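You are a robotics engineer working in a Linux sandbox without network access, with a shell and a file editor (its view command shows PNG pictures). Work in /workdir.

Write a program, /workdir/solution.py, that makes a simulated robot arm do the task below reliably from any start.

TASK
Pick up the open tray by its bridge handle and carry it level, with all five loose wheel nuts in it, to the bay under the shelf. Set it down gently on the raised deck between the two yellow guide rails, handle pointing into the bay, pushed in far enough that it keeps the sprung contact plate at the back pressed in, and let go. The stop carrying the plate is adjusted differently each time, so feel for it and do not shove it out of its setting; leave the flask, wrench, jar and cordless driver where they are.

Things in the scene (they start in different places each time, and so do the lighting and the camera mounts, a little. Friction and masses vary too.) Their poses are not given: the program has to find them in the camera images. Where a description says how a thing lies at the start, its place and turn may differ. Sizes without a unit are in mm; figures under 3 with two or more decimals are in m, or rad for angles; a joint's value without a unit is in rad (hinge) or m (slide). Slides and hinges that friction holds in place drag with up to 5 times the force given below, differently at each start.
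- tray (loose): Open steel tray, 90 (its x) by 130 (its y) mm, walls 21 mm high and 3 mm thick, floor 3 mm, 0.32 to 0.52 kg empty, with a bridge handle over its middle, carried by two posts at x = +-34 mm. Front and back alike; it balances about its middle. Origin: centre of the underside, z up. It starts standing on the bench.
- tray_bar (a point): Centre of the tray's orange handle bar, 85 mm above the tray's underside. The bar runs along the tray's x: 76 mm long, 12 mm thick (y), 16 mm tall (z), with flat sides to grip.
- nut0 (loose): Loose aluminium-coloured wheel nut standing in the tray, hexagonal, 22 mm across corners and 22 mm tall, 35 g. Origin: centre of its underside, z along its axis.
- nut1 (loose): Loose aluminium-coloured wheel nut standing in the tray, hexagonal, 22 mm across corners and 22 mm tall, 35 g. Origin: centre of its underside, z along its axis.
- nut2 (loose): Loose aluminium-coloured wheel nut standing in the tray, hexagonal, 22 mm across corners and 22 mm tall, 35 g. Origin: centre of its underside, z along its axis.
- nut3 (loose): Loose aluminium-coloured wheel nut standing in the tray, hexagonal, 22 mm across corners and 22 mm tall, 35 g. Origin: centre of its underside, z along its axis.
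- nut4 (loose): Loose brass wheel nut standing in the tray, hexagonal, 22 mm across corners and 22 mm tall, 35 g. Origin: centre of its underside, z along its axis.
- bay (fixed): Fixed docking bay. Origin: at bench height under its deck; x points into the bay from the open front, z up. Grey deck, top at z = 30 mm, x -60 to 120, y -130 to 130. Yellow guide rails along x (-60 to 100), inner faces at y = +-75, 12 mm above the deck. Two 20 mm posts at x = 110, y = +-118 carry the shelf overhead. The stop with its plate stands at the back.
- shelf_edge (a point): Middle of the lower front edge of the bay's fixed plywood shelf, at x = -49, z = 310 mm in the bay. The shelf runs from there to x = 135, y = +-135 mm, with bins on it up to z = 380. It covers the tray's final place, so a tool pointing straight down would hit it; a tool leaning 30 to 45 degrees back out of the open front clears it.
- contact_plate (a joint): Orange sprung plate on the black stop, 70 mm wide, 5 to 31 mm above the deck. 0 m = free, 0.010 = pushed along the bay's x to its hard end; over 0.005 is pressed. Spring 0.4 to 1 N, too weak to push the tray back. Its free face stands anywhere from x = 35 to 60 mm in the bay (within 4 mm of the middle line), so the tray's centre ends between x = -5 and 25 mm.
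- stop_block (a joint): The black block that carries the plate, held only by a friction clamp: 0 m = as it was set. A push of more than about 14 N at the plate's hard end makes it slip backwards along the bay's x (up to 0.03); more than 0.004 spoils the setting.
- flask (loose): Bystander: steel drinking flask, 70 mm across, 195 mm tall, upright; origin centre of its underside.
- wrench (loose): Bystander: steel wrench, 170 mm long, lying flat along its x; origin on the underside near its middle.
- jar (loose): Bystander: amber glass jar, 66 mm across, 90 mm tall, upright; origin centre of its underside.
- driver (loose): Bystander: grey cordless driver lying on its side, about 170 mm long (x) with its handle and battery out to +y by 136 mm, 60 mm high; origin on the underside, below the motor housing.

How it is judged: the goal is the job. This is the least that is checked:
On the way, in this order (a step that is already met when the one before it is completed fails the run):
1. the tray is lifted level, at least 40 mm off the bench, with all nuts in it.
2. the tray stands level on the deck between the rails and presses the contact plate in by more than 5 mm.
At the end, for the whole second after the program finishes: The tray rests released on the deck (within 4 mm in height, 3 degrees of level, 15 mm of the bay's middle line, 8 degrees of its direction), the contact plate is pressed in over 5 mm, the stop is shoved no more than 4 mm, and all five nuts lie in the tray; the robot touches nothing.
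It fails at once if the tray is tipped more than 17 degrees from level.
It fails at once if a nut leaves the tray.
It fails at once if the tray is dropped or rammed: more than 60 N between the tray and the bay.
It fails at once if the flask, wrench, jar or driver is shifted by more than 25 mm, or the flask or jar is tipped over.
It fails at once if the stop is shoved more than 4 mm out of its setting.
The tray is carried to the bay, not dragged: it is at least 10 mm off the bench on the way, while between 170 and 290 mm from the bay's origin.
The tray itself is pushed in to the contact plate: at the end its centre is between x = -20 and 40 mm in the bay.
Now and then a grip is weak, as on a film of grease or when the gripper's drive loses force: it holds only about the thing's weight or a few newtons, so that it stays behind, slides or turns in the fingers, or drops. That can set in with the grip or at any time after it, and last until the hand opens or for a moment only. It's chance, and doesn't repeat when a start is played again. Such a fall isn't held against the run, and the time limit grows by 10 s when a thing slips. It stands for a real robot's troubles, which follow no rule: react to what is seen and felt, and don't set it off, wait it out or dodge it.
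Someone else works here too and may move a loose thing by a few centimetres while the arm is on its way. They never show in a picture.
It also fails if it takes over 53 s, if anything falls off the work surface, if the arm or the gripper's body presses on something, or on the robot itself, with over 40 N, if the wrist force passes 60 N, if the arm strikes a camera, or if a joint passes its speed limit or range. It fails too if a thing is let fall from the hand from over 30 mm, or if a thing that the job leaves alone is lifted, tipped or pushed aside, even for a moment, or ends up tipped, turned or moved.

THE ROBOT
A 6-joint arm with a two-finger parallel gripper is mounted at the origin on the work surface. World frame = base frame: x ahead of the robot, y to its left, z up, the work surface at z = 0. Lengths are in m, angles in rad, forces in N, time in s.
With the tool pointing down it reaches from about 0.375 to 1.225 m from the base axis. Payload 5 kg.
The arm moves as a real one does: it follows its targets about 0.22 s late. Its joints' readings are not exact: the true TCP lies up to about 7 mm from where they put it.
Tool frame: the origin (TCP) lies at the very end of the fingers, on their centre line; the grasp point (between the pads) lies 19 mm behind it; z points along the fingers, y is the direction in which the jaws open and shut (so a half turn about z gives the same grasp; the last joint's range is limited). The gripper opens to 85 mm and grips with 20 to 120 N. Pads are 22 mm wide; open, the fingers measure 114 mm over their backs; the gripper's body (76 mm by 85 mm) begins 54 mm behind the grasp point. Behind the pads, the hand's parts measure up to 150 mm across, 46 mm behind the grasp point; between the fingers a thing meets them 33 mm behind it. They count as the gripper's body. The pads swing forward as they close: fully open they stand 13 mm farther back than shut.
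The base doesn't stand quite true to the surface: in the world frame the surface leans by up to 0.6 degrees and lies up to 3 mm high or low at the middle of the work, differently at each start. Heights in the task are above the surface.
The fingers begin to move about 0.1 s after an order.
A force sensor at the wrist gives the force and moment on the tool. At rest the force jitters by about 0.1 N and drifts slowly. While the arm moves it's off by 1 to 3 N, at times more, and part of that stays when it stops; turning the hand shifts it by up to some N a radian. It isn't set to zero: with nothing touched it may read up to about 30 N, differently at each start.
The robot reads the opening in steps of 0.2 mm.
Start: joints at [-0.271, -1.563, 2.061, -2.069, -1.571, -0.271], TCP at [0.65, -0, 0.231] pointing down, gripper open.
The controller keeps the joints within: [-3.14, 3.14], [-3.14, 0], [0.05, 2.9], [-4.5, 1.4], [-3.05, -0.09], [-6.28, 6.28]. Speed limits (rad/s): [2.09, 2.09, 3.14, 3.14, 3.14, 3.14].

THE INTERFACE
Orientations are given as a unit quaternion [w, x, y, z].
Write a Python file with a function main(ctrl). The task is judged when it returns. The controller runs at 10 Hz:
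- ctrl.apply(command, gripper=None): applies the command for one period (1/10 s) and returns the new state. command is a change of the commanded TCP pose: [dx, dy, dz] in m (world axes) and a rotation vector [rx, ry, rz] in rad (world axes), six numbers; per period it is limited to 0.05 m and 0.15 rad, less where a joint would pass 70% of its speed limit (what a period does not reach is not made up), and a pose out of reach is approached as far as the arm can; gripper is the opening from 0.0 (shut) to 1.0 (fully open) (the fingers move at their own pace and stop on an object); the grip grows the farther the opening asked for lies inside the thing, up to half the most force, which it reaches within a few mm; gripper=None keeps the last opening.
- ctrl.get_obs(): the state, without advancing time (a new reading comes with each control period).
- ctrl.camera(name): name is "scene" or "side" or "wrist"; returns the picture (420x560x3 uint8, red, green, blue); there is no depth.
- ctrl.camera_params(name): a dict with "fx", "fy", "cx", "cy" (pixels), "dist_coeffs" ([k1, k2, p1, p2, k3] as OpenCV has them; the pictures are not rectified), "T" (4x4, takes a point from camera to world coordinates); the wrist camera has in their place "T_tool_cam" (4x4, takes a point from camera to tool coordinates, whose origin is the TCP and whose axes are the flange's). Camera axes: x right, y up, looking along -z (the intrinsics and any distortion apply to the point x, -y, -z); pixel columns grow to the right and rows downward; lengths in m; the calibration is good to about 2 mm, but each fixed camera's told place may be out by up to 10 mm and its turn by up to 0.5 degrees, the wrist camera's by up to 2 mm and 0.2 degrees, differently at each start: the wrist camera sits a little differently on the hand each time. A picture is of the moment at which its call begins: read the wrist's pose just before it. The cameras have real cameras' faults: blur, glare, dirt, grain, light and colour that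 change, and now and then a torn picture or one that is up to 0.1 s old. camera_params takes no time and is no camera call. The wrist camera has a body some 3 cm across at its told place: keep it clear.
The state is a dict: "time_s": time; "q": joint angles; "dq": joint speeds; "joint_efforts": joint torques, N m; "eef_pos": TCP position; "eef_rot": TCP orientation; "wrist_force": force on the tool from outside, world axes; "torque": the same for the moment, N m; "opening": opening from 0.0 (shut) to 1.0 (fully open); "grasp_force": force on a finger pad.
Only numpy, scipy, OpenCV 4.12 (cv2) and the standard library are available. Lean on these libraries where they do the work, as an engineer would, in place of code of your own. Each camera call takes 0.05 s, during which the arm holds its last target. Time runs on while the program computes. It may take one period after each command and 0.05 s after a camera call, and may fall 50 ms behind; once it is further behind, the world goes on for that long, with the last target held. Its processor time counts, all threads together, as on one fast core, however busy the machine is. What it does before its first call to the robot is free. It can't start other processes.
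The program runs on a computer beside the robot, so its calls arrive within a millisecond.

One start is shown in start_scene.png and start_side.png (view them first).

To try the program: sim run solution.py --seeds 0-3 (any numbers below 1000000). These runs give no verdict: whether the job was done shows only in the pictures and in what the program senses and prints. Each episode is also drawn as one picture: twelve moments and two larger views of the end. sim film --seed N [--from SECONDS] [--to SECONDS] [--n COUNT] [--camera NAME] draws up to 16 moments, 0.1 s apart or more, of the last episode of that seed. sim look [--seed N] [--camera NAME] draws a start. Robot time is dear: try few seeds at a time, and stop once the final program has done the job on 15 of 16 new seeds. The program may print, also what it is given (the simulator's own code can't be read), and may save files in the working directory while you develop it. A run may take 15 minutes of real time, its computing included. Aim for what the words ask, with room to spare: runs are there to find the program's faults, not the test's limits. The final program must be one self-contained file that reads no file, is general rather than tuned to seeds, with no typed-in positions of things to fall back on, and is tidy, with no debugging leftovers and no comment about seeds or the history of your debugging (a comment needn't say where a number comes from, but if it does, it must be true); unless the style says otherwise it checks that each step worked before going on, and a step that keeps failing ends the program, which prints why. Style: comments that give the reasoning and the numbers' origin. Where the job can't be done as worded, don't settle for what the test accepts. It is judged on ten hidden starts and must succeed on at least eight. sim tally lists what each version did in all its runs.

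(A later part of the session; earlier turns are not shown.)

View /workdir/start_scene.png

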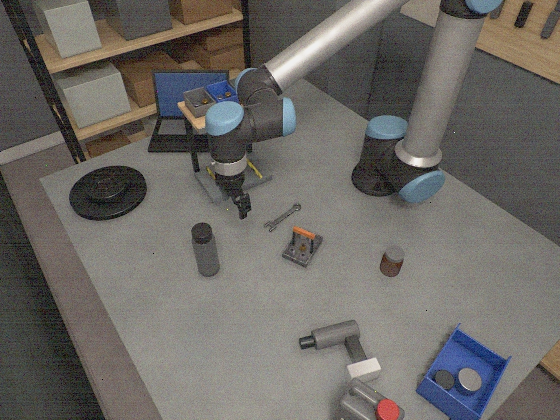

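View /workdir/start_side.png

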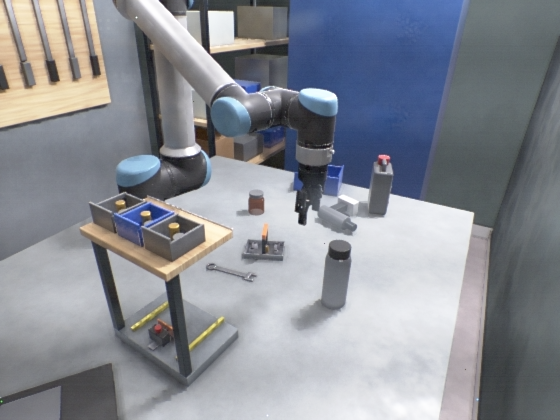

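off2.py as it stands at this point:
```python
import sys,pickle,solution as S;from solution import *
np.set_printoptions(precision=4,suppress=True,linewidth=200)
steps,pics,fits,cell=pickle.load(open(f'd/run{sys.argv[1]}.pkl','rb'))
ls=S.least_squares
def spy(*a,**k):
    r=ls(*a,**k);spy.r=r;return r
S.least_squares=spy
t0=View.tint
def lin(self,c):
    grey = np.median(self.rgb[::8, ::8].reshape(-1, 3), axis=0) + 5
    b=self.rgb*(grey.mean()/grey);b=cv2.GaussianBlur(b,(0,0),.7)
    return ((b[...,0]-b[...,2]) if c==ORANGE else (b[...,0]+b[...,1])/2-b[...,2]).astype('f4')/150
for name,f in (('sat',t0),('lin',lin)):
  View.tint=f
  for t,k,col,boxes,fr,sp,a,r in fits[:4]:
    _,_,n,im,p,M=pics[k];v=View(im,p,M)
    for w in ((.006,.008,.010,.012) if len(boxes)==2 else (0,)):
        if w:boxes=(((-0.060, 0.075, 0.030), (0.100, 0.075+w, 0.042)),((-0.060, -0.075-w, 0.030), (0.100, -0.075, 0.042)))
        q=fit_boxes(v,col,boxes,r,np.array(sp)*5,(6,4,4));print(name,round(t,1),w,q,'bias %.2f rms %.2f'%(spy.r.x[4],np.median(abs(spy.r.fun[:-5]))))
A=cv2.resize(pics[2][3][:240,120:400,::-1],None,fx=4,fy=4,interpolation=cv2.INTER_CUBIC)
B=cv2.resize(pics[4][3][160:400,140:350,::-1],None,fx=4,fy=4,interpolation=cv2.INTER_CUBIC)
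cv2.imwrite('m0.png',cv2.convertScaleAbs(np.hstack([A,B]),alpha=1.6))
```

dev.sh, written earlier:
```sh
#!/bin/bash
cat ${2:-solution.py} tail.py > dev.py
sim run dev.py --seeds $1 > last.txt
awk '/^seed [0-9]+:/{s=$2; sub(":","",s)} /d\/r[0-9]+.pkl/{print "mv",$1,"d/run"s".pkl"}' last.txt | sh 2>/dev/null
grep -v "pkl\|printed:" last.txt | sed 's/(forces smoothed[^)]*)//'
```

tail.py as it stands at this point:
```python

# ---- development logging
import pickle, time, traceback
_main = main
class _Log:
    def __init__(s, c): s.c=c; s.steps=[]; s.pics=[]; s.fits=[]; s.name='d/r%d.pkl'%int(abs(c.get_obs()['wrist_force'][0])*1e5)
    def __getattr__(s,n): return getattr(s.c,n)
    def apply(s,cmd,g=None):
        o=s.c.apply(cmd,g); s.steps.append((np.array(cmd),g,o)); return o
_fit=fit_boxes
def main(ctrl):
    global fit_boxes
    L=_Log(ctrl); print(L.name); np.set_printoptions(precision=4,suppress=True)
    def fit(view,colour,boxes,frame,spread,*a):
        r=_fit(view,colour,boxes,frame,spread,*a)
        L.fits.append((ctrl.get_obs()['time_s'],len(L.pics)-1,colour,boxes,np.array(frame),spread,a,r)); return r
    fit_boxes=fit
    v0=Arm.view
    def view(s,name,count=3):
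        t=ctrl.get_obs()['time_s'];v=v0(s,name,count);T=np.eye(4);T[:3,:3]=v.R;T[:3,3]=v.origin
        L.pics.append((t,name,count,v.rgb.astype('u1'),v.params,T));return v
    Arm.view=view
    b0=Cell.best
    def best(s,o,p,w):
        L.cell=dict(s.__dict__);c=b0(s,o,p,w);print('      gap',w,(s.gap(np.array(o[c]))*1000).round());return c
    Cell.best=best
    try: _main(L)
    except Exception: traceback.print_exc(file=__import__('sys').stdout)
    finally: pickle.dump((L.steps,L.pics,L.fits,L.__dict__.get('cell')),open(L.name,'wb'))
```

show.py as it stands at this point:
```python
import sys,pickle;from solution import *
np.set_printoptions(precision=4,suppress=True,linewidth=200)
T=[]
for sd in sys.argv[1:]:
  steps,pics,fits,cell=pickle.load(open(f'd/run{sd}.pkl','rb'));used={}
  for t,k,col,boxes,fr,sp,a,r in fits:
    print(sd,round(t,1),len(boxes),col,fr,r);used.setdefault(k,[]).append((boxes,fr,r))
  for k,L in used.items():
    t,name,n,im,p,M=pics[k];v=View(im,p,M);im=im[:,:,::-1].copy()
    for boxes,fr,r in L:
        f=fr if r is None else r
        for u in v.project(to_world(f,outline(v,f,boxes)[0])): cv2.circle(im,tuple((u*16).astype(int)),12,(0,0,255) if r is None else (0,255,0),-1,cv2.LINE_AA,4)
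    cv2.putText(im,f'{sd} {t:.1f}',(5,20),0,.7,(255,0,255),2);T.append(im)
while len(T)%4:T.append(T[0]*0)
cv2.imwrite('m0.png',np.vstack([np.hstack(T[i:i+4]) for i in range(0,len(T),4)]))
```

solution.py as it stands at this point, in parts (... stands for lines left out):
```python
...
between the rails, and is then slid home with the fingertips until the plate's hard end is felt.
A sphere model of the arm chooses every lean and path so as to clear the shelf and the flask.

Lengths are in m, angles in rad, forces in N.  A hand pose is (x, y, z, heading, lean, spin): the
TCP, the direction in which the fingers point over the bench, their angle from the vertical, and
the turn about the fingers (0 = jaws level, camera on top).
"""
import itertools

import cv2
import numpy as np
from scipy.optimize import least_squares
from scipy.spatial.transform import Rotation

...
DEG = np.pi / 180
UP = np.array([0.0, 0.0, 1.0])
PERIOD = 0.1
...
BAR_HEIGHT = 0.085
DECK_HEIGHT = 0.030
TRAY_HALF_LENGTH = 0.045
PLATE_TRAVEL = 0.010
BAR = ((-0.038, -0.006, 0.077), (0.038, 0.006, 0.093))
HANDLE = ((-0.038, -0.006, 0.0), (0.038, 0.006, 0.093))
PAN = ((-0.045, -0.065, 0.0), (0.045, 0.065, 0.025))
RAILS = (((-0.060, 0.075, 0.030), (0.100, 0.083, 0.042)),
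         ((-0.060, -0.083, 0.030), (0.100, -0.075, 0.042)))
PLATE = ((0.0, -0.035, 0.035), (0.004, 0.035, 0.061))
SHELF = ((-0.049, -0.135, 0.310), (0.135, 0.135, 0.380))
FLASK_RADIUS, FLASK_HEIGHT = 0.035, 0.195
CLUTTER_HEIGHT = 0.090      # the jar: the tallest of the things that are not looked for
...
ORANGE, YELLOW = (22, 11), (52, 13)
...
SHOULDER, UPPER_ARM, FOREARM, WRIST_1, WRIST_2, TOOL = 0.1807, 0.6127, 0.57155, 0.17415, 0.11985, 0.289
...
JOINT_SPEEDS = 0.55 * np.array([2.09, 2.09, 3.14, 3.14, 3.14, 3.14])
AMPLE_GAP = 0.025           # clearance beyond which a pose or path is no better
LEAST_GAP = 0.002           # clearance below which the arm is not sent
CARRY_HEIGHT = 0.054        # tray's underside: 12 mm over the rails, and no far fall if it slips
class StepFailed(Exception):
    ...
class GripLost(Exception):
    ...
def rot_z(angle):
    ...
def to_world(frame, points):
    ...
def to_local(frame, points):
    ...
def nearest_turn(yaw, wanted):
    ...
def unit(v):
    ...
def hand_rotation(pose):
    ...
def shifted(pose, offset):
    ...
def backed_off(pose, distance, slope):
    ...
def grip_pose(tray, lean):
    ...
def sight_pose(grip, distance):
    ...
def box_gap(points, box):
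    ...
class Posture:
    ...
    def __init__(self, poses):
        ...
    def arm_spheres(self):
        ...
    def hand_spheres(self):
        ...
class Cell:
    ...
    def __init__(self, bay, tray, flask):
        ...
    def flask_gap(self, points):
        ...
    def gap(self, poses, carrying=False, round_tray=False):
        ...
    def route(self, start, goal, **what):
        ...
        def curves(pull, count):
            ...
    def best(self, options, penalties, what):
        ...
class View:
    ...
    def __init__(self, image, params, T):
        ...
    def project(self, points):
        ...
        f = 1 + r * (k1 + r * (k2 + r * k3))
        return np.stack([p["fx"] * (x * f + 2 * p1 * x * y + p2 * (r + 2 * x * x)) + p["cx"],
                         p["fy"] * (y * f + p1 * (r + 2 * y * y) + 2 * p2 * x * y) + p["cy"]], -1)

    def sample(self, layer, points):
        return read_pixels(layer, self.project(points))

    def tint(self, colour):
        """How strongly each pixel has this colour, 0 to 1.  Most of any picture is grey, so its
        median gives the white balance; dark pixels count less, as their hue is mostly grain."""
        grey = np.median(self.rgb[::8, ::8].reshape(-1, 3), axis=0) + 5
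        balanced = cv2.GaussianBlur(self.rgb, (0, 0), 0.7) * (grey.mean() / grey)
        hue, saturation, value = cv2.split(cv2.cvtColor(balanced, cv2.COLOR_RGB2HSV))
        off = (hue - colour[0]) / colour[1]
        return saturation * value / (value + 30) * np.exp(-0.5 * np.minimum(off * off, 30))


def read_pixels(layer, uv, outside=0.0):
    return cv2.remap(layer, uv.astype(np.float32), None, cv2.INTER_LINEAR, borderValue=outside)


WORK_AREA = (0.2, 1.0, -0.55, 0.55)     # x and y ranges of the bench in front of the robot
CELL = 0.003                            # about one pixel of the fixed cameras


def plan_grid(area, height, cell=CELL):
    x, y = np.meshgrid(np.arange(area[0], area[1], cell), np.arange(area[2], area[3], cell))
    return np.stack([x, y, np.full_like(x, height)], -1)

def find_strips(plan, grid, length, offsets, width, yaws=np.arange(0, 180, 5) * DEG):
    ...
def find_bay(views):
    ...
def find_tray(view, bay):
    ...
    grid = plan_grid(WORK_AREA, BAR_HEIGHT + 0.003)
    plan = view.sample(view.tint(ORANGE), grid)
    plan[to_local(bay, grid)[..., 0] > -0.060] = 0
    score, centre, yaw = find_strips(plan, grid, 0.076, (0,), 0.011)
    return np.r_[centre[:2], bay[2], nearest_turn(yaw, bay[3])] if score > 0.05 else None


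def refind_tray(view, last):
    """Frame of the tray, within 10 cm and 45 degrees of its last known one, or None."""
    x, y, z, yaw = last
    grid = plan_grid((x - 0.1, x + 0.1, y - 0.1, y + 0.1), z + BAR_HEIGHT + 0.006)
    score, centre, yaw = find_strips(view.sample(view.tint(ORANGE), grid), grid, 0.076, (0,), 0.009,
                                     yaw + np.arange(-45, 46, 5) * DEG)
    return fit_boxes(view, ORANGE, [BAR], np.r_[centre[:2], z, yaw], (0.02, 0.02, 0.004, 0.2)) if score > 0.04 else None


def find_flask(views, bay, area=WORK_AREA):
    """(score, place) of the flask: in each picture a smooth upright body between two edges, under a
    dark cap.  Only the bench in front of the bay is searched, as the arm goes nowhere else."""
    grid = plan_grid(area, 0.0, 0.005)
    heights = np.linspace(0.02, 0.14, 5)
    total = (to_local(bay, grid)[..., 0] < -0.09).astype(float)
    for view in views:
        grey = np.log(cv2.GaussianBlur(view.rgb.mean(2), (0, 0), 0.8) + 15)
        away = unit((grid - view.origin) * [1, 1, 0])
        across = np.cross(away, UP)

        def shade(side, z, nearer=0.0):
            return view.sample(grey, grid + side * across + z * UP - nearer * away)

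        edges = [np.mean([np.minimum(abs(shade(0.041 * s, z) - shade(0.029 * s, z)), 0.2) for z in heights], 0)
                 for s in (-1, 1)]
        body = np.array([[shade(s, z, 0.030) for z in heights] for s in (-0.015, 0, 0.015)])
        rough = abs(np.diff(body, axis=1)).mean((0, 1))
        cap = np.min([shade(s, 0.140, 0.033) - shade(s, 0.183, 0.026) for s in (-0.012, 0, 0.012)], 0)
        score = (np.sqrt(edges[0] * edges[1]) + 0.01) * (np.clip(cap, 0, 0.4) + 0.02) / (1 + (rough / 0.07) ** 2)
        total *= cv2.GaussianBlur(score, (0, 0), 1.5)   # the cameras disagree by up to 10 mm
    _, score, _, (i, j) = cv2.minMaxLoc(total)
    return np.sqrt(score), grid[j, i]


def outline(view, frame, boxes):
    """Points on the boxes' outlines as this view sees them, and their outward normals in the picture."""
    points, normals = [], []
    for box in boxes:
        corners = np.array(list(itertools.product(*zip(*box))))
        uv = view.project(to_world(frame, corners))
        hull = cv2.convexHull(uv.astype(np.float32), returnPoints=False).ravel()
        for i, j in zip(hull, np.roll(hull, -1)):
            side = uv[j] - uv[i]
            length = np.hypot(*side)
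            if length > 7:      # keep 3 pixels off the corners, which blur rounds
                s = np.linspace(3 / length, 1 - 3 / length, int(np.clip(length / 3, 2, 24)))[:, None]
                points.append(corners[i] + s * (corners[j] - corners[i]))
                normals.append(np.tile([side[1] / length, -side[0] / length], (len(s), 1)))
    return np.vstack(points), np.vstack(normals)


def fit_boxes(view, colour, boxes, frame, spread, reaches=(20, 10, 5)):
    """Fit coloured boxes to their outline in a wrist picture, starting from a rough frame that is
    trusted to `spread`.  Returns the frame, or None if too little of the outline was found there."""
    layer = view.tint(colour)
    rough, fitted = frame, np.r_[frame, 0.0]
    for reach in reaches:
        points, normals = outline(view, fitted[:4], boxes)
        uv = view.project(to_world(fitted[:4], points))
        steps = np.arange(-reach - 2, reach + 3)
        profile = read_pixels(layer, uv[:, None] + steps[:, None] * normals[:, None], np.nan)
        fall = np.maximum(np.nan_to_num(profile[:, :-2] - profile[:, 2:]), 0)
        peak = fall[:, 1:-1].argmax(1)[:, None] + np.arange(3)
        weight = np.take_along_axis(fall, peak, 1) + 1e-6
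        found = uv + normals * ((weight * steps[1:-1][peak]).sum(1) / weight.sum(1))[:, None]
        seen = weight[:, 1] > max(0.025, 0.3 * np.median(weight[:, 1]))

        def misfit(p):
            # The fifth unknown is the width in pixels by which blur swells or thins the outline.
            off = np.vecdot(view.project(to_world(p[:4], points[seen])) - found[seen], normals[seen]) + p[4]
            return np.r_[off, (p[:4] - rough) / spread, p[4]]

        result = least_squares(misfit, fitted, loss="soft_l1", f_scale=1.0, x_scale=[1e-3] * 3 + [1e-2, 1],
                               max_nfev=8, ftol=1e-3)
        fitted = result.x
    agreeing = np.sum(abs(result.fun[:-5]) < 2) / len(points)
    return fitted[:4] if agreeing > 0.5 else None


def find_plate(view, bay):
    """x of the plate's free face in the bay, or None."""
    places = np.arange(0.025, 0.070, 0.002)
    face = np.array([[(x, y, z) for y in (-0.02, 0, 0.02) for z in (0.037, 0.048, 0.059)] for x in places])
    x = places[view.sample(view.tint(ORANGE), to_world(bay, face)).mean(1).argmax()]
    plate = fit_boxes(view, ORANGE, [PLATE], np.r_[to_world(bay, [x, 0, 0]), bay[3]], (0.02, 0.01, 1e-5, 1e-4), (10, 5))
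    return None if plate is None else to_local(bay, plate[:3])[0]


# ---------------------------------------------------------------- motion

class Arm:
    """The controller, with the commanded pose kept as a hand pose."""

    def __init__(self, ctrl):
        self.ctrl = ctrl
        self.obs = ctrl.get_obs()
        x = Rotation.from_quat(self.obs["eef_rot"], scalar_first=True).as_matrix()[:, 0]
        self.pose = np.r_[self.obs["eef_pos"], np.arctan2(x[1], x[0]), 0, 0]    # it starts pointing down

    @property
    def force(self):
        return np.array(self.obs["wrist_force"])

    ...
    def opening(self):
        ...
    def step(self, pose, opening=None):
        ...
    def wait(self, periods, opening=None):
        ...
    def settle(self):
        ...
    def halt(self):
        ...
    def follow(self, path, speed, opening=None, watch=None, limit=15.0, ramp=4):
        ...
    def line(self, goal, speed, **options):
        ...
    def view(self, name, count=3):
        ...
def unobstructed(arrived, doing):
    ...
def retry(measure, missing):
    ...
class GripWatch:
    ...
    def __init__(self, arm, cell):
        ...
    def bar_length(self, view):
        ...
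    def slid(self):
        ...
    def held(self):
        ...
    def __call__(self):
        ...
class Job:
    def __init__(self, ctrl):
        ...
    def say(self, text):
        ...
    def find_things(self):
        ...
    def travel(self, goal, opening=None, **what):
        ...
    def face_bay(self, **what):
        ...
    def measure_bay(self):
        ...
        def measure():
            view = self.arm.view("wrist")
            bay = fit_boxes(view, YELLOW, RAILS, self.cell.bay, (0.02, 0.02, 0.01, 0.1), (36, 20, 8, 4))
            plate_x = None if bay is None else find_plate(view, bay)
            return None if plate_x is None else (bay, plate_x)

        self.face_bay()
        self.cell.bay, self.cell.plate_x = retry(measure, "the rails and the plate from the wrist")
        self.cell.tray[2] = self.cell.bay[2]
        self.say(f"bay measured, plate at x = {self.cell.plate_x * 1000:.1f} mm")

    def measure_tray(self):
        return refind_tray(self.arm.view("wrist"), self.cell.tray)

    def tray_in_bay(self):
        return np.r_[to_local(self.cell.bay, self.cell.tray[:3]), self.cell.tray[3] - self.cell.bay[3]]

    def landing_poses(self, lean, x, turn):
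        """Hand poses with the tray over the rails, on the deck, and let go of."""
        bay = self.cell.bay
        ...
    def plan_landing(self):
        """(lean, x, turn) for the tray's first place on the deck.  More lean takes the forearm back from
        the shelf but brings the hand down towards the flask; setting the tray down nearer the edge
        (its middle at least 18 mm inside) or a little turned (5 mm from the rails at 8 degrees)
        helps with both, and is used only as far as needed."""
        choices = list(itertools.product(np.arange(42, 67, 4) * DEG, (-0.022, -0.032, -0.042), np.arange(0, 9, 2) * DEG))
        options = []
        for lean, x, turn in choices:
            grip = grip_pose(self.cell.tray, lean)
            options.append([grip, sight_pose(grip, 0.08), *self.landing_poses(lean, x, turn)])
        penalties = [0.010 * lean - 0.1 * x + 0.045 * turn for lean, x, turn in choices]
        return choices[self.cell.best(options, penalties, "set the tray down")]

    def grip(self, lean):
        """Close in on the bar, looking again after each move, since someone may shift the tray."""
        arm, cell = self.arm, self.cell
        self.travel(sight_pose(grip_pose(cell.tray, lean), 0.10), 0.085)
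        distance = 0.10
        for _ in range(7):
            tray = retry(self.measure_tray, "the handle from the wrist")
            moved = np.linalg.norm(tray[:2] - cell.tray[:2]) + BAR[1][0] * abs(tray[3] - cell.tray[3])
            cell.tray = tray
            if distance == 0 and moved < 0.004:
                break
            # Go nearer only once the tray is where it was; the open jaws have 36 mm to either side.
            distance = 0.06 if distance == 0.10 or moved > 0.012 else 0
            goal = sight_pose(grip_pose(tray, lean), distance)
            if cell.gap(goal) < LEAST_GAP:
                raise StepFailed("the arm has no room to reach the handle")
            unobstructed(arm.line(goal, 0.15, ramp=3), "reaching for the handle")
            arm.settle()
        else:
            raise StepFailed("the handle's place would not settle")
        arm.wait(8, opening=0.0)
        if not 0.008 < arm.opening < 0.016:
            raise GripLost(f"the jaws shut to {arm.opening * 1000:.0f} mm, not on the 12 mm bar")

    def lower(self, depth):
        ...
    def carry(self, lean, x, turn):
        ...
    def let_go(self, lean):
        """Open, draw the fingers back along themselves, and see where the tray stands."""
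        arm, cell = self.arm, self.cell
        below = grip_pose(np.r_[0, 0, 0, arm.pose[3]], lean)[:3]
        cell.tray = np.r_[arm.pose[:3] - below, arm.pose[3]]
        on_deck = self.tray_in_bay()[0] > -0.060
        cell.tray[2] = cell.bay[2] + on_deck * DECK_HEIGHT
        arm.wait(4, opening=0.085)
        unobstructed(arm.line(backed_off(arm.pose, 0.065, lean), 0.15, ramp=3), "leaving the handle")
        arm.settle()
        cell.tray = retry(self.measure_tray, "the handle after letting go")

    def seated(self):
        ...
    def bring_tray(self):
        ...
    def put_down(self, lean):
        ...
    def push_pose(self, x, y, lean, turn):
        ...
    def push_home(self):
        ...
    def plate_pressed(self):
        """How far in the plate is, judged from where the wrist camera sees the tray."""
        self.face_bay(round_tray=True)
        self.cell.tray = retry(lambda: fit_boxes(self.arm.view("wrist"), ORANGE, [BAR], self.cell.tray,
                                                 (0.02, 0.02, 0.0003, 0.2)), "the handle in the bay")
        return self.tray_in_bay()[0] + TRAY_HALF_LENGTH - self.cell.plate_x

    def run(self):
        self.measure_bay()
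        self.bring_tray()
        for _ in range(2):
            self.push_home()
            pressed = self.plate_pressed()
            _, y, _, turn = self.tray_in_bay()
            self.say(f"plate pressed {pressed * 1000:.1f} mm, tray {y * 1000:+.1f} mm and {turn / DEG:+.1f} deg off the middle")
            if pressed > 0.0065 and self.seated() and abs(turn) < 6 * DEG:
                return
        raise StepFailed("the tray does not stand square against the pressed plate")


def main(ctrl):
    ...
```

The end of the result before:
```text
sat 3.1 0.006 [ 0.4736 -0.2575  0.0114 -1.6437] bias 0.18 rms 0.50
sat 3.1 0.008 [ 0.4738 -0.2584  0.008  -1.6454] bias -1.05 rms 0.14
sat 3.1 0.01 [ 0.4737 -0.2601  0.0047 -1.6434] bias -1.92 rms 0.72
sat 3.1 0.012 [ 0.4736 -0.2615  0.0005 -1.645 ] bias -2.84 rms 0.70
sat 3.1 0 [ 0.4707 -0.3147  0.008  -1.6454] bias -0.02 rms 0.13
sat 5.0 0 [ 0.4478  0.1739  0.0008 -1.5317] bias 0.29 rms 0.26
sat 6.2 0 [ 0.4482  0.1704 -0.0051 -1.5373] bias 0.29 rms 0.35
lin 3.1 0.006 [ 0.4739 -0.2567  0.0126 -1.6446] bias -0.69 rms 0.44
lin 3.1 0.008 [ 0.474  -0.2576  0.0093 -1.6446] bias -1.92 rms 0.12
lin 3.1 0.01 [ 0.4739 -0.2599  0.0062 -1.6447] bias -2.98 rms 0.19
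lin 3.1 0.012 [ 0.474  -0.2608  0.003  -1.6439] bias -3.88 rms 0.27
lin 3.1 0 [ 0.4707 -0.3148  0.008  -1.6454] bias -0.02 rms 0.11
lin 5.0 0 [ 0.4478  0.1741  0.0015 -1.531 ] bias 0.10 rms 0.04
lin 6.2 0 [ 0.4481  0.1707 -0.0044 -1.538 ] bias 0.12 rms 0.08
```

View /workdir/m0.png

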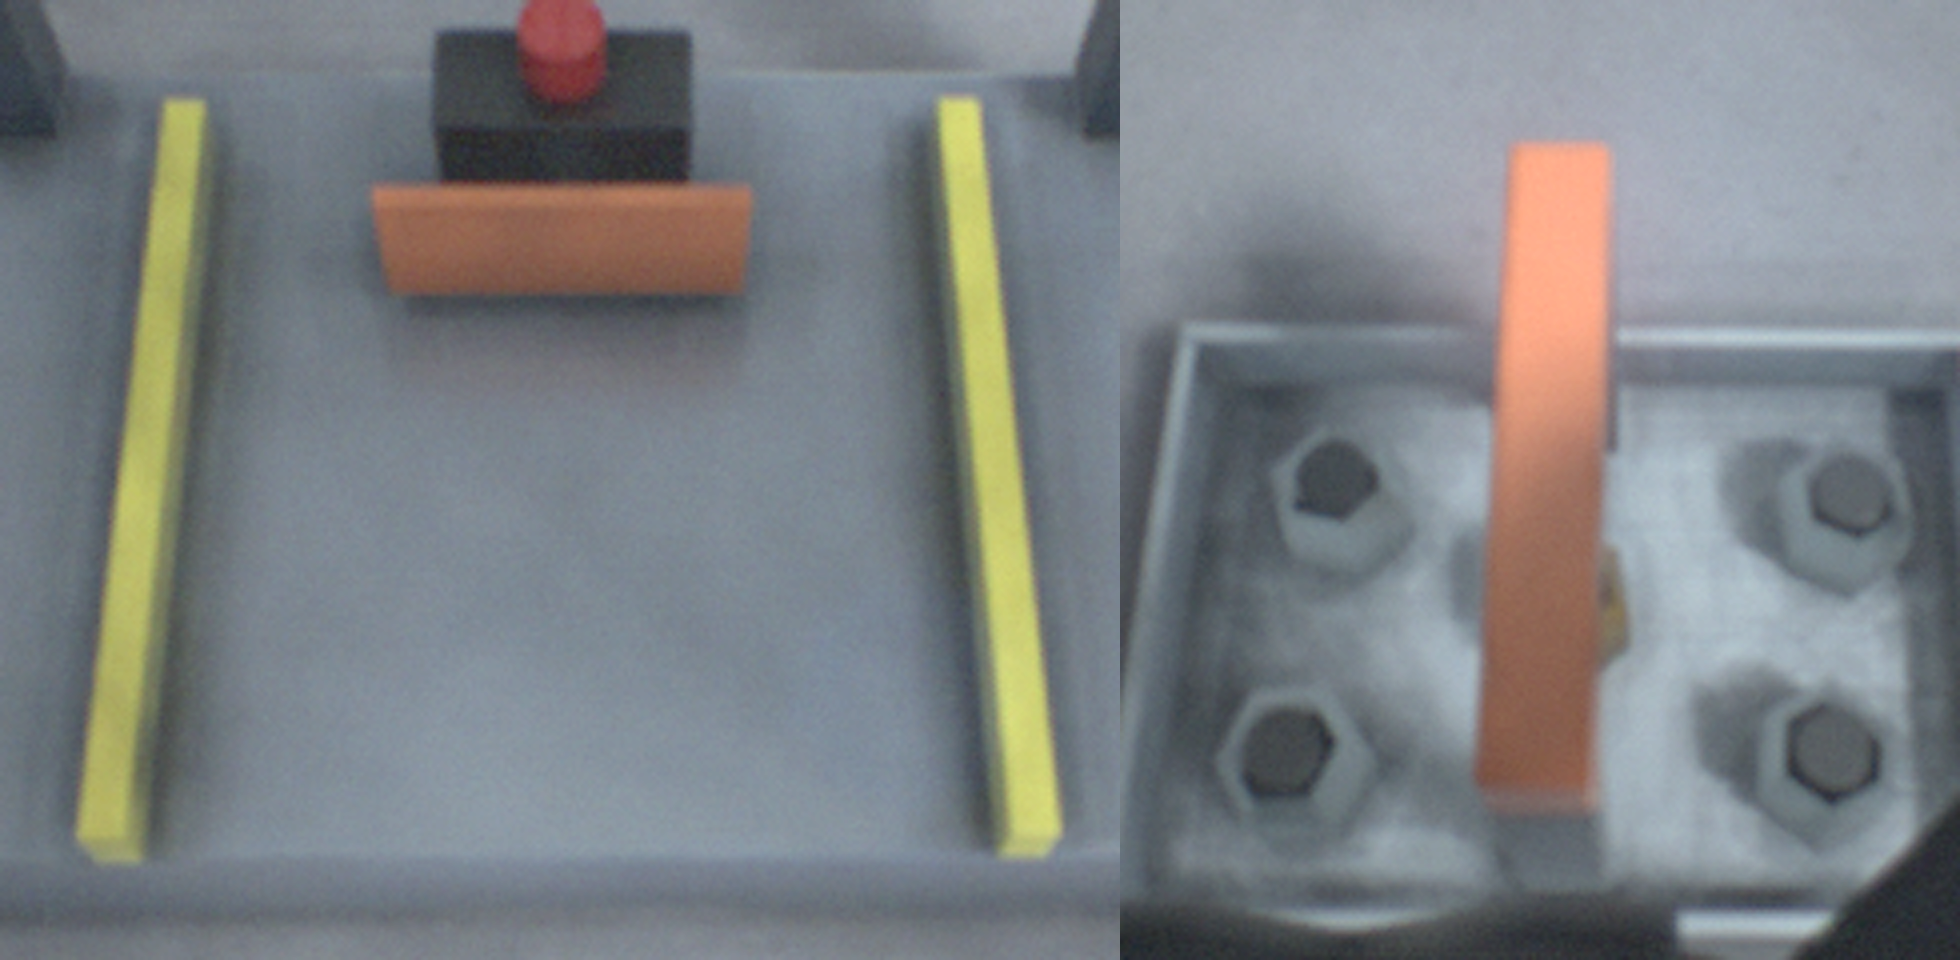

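```bash
cd /workdir; cat > ed.py <<'E'
class Ed:
    def __init__(s,f='solution.py'): s.f=f;s.s=open(f).read()
    def rep(s,a,b):
        assert s.s.count(a)==1,(s.s.count(a),a)
        s.s=s.s.replace(a,b)
    def cut(s,a,b,new):
        assert s.s.count(a)==1,a
        i=s.s.index(a);j=s.s.index(b,i);s.s=s.s[:i]+new+s.s[j:]
    def save(s): open(s.f,'w').write(s.s)
E
python3 - <<'E'
from ed import Ed
e=Ed()
e.cut('    def tint(self','def read_pixels','''    @functools.cached_property
    def balanced(self):
        """Smoothed and white balanced.  Most of any picture is grey, so its median gives the balance."""
        grey = np.median(self.rgb[::8, ::8].reshape(-1, 3), axis=0) + 5
        return cv2.GaussianBlur(self.rgb, (0, 0), 0.7) * (grey.mean() / grey)

    def tint(self, colour):
        """How purely each pixel has this colour, 0 to 1: for finding things in any light.  Dark pixels
        count less, as their hue is mostly grain."""
        hue, saturation, value = cv2.split(cv2.cvtColor(self.balanced, cv2.COLOR_RGB2HSV))
        off = (hue - colour[0]) / colour[1]
        return saturation * value / (value + 30) * np.exp(-0.5 * np.minimum(off * off, 30))

    def warmth(self):
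        """Red less blue: high on orange and yellow, nil on grey.  Being linear in the picture, it keeps
        a blurred edge in its true place."""
        return self.balanced[..., 0] - self.balanced[..., 2]


''')
e.rep('import itertools','import functools\nimport itertools')
e.cut('def outline(','# ---------------------------------------------------------------- motion','''def outline(view, frame, boxes):
    """Points round the boxes' top faces: for each the innermost and outermost place at which the paint
    can be seen to end, and the outward normal in the picture.  The two differ where a side face is seen
    at a grazing angle, because it then mirrors the grey room and may or may not look painted."""
    inner, outer, normals = [], [], []
    for (x0, y0, z0), (x1, y1, z1) in boxes:
        top = np.array([(x0, y0, z1), (x1, y0, z1), (x1, y1, z1), (x0, y1, z1)])
        for start, end in zip(top, np.roll(top, -1, axis=0)):
            a, b = view.project(to_world(frame, [start, end]))
            length = np.linalg.norm(b - a)
            if length < 7:
                continue
            normal = np.array([a[1] - b[1], b[0] - a[0]]) / length
            # Keep 3 pixels off the corners, which blur rounds.
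            s = np.linspace(3 / length, 1 - 3 / length, int(np.clip(length / 2, 3, 20)))[:, None]
            upper = start + s * (end - start)
            lower = upper - (z1 - z0) * UP
            side = np.mean((view.project(to_world(frame, lower)) - view.project(to_world(frame, upper))) @ normal)
            inner.append(lower if side > WIDE_FACE else upper)
            outer.append(lower if side > 0 else upper)
            normals.append(np.tile(normal, (len(s), 1)))
    return np.vstack(inner), np.vstack(outer), np.vstack(normals)


def fit_boxes(view, boxes, frame, spread, reaches=(20, 10, 4)):
    """Fit painted boxes to their edges in a wrist picture, starting from a rough frame that is trusted
    to `spread` and searching ever fewer pixels to either side.  Returns the frame, or None if too little
    of the outline was found there."""
    layer = view.warmth()
    layer[PALM_ROW:] = np.nan
    fitted = frame
    for reach in reaches:
        inner, outer, normals = outline(view, fitted, boxes)
        uv = view.project(to_world(fitted, inner))
        band = np.vecdot(view.project(to_world(fitted, outer)) - uv, normals)
        steps = np.arange(-reach - 2, reach + WIDE_FACE + 3)
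        profile = read_pixels(layer, uv[:, None] + steps[:, None] * normals[:, None], np.nan)
        fall = np.maximum(np.nan_to_num(profile[:, :-2] - profile[:, 2:]), 0)
        peak = (fall[:, 1:-1] * (steps[2:-2] <= reach + band[:, None])).argmax(1)
        before, strength, after = np.take_along_axis(fall, peak[:, None] + np.arange(3), 1).T
        fraction = np.clip(0.5 * (after - before) / np.maximum(2 * strength - before - after, 1e-3), -1, 1)
        found = uv + normals * (steps[2:-2][peak] + fraction)[:, None]
        in_sight = np.isfinite(profile[:, reach + 2])
        seen = in_sight & (strength > max(3.0, 0.25 * np.median(strength)))

        def misfit(p):
            short, past = (np.vecdot(found - view.project(to_world(p, edge)), normals)[seen] for edge in (inner, outer))
            return np.r_[np.minimum(short, 0) + np.maximum(past, 0), (p - frame) / spread]

        result = least_squares(misfit, fitted, loss="soft_l1", f_scale=0.7, x_scale=[1, 1, 1, 10], max_nfev=10, ftol=1e-3)
        fitted = result.x
    return fitted if np.sum(abs(result.fun[:-4]) < 1.5) > 0.5 * len(inner) else None


def find_plate(view, bay):
    """x of the plate's free face in the bay, or None."""
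    places = np.arange(0.025, 0.070, 0.002)
    face = np.array([[(x, y, z) for y in (-0.02, 0, 0.02) for z in (0.037, 0.048, 0.059)] for x in places])
    x = places[view.sample(view.tint(ORANGE), to_world(bay, face)).mean(1).argmax()]
    plate = fit_boxes(view, [PLATE], np.r_[to_world(bay, [x, 0, 0]), bay[3]], (0.02, 0.01, 1e-5, 1e-4), (8, 4))
    return None if plate is None else to_local(bay, plate[:3])[0]


''')
e.rep('''CELL = 0.003 ''','''PALM_ROW = 368                          # below this row the hand fills the wrist picture
WIDE_FACE = 14                          # pixels; a side face seen this wide shows its paint
CELL = 0.003 ''')
e.cut('def refind_tray','def find_flask','''def refind_tray(view, last, height_spread):
    """Frame of the tray in a wrist picture, within 10 cm and 45 degrees of its last known one, or None."""
    x, y, z, yaw = last
    grid = plan_grid((x - 0.1, x + 0.1, y - 0.1, y + 0.1), z + BAR[1][2])
    score, centre, yaw = find_strips(view.sample(view.tint(ORANGE), grid), grid, 0.076, (0,), 0.009,
                                     yaw + np.arange(-45, 46, 5) * DEG)
    if score < 0.04:
        return None
    return fit_boxes(view, [BAR], np.r_[centre[:2], z, yaw], (0.02, 0.02, height_spread, 0.2), (28, 10, 4))


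''')
e.rep('fit_boxes(view, YELLOW, RAILS,','fit_boxes(view, RAILS,')
e.cut('    def measure_tray','    def tray_in_bay','''    def measure_tray(self, height_spread=1e-4):
        return retry(lambda: refind_tray(self.arm.view("wrist"), self.cell.tray, height_spread), "the handle from the wrist")

    def survey_tray(self):
        """Look straight down on the bar.  No end face shows from there, so its length in the picture gives
        its height, which all later, slanting looks take as known."""
        cell = self.cell
        self.travel(np.r_[to_world(cell.tray, [-0.010, 0, 0.175]), cell.tray[3], 22 * DEG, 0])
        cell.tray = self.measure_tray(0.01)

''')
e.rep('''retry(self.measure_tray, "the handle from the wrist")''','self.measure_tray()')
e.rep('''retry(self.measure_tray, "the handle after letting go")''','self.measure_tray()')
e.cut('        self.cell.tray = retry(lambda: fit_boxes','        return self.tray_in_bay()[0] +','''        self.cell.tray = retry(lambda: fit_boxes(self.arm.view("wrist"), [BAR], self.cell.tray, (0.02, 0.02, 1e-4, 0.2)),
                               "the handle in the bay")
''')
e.rep('        self.bring_tray()\n','        self.survey_tray()\n        self.bring_tray()\n')
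e.cut('        self.travel(sight_pose(grip_pose(cell.tray, lean), 0.10)','            goal = sight_pose','''        distance = 0.06
        self.travel(sight_pose(grip_pose(cell.tray, lean), distance), 0.085)
        for _ in range(6):
            tray = self.measure_tray()
            moved = np.linalg.norm(tray[:2] - cell.tray[:2]) + BAR[1][0] * abs(tray[3] - cell.tray[3])
            cell.tray = tray
            if distance == 0 and moved < 0.004:
                break
            # Go nearer only once the tray is where it was; the open jaws have 36 mm to either side.
            distance = 0.06 if moved > 0.012 else 0
''')
e.rep('sight_pose(grip, 0.08)','sight_pose(grip, 0.06)')
e.save()
e=Ed('tail.py')
e.rep('def fit(view,colour,boxes','def fit(view,boxes');e.rep('_fit(view,colour,boxes','_fit(view,boxes');e.rep('-1,colour,boxes','-1,0,boxes');e.save()
E
cat > off2.py <<'E'
import sys,pickle,time,solution as S;from solution import *
np.set_printoptions(precision=4,suppress=True,linewidth=200)
ls=S.least_squares
def spy(*a,**k):
    r=ls(*a,**k);spy.r=r;return r
S.least_squares=spy
for sd in sys.argv[1:]:
  steps,pics,fits,cell=pickle.load(open(f'd/run{sd}.pkl','rb'))
  for t,k,col,boxes,fr,sp,a,r in fits:
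    _,_,n,im,p,M=pics[k];v=View(im,p,M);t0=time.process_time()
    q=fit_boxes(v,boxes,fr,sp,*a);f=spy.r.fun[:-4];print(sd,round(t,1),q,r,'agree %.2f rms %.2f'%(np.sum(abs(f)<1.5)/len(outline(v,spy.r.x,boxes)[0]),np.mean(np.minimum(abs(f),2))),round(time.process_time()-t0,3))
E
OMP_NUM_THREADS=1 python3 off2.py 1; ./dev.sh 1; python3 show.py 1
```

View /workdir/m0.png

```text
1 3.1 [ 0.4738 -0.2596  0.005  -1.6454] [ 0.4738 -0.2584  0.008  -1.6453] agree 1.00 rms 0.08 0.025
1 3.1 [ 0.4703 -0.3147  0.008  -1.6453] [ 0.4708 -0.3147  0.008  -1.6453] agree 1.00 rms 0.30 0.01
1 5.0 [ 0.4477  0.1748  0.0034 -1.532 ] [ 0.4478  0.1741  0.0016 -1.5324] agree 1.00 rms 0.13 0.014
1 6.2 [ 0.4474  0.1742  0.002  -1.533 ] [ 0.4479  0.1712 -0.0032 -1.5318] agree 1.02 rms 0.12 0.015
1 7.5 [ 0.4474  0.1722 -0.0006 -1.5349] [ 0.4489  0.1653 -0.0121 -1.5431] agree 0.66 rms 0.09 0.016
1 8.4 [ 0.4474  0.1721 -0.0008 -1.5357] [ 0.4503  0.1581 -0.0243 -1.5388] agree 0.64 rms 0.15 0.015
1 9.8 [ 0.4474  0.1722 -0.0005 -1.5403] [ 0.4517  0.152  -0.0341 -1.5501] agree 0.61 rms 0.10 0.017
seed 1: ran (52.99 s, 0.39 s of it while the program computed)
  peaks : {'wrist_N': 10.11, 'joint_speed': 0.41}
          gap look into the bay [56.]
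      2.9 s  bay measured, plate at x = 57.6 mm
          gap set the tray down [141. 198.  26.  25.  44.]
      4.8 s  lean 46 deg, landing at x = -22 mm, turned 0 deg
      9.4 s  the tray slid in the fingers: taking it anew
          gap set the tray down [142. 198.  26.  25.  44.]
     16.6 s  lean 46 deg, landing at x = -22 mm, turned 0 deg
     21.9 s  tray lifted, 7.1 N
     28.8 s  tray set down, +0.8 mm from the expected height
          gap push the tray in [61. 53. 45.]
     30.4 s  pushing with lean 38 deg, turned 0 deg
     39.0 s  hard end felt 10.4 mm past the plate's face, sliding 1.9 N, last 6.7 N
          gap look into the bay [60.]
     41.8 s  plate pressed 4.4 mm, tray +0.7 mm and -0.0 deg off the middle
          gap push the tray in [47. 45. 45.]
     41.8 s  pushing with lean 38 deg, turned 0 deg
     48.8 s  hard end felt 10.4 mm past the plate's face, sliding 0.0 N, last 6.2 N
          gap look into the bay [60.]
     51.5 s  plate pressed 4.3 mm, tray +0.8 mm and -0.1 deg off the middle
    stopped: the tray does not stand square against the pressed plate
seed 1 drawn, picture: /workdir/pics/film_28_1.png
1 run
1 3.0 2 0 [ 0.4777 -0.2481  0.     -1.6581] [ 0.4738 -0.2595  0.0051 -1.6457]
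1 3.0 1 0 [ 0.4692 -0.3203  0.0051 -1.6457] [ 0.4706 -0.317   0.0051 -1.6457]
1 5.0 1 0 [ 0.448   0.175   0.0051 -1.5708] [ 0.4479  0.1739  0.0048 -1.5383]
1 6.3 1 0 [ 0.4469  0.1759  0.0048 -1.5383] [ 0.4471  0.1748  0.0047 -1.5315]
1 7.6 1 0 [ 0.4461  0.1738  0.0047 -1.5315] [ 0.4465  0.1757  0.0047 -1.5367]
1 16.7 1 0 [ 0.4459  0.1767  0.0051 -1.5315] [ 0.4475  0.1766  0.005  -1.5358]
1 17.8 1 0 [ 0.4465  0.1756  0.005  -1.5358] [ 0.4478  0.1769  0.005  -1.5322]
1 19.0 1 0 [ 0.4468  0.1759  0.005  -1.5322] [ 0.4472  0.1771  0.005  -1.5356]
1 30.6 1 0 [ 0.4773 -0.2326  0.0351 -1.6457] [ 0.4767 -0.2376  0.0351 -1.6475]
1 41.9 1 0 [ 0.4732 -0.2821  0.0351 -1.6457] [ 0.4733 -0.2765  0.035  -1.646 ]
1 51.7 1 0 [ 0.4728 -0.2821  0.0351 -1.6457] [ 0.4733 -0.2765  0.035  -1.647 ]
```

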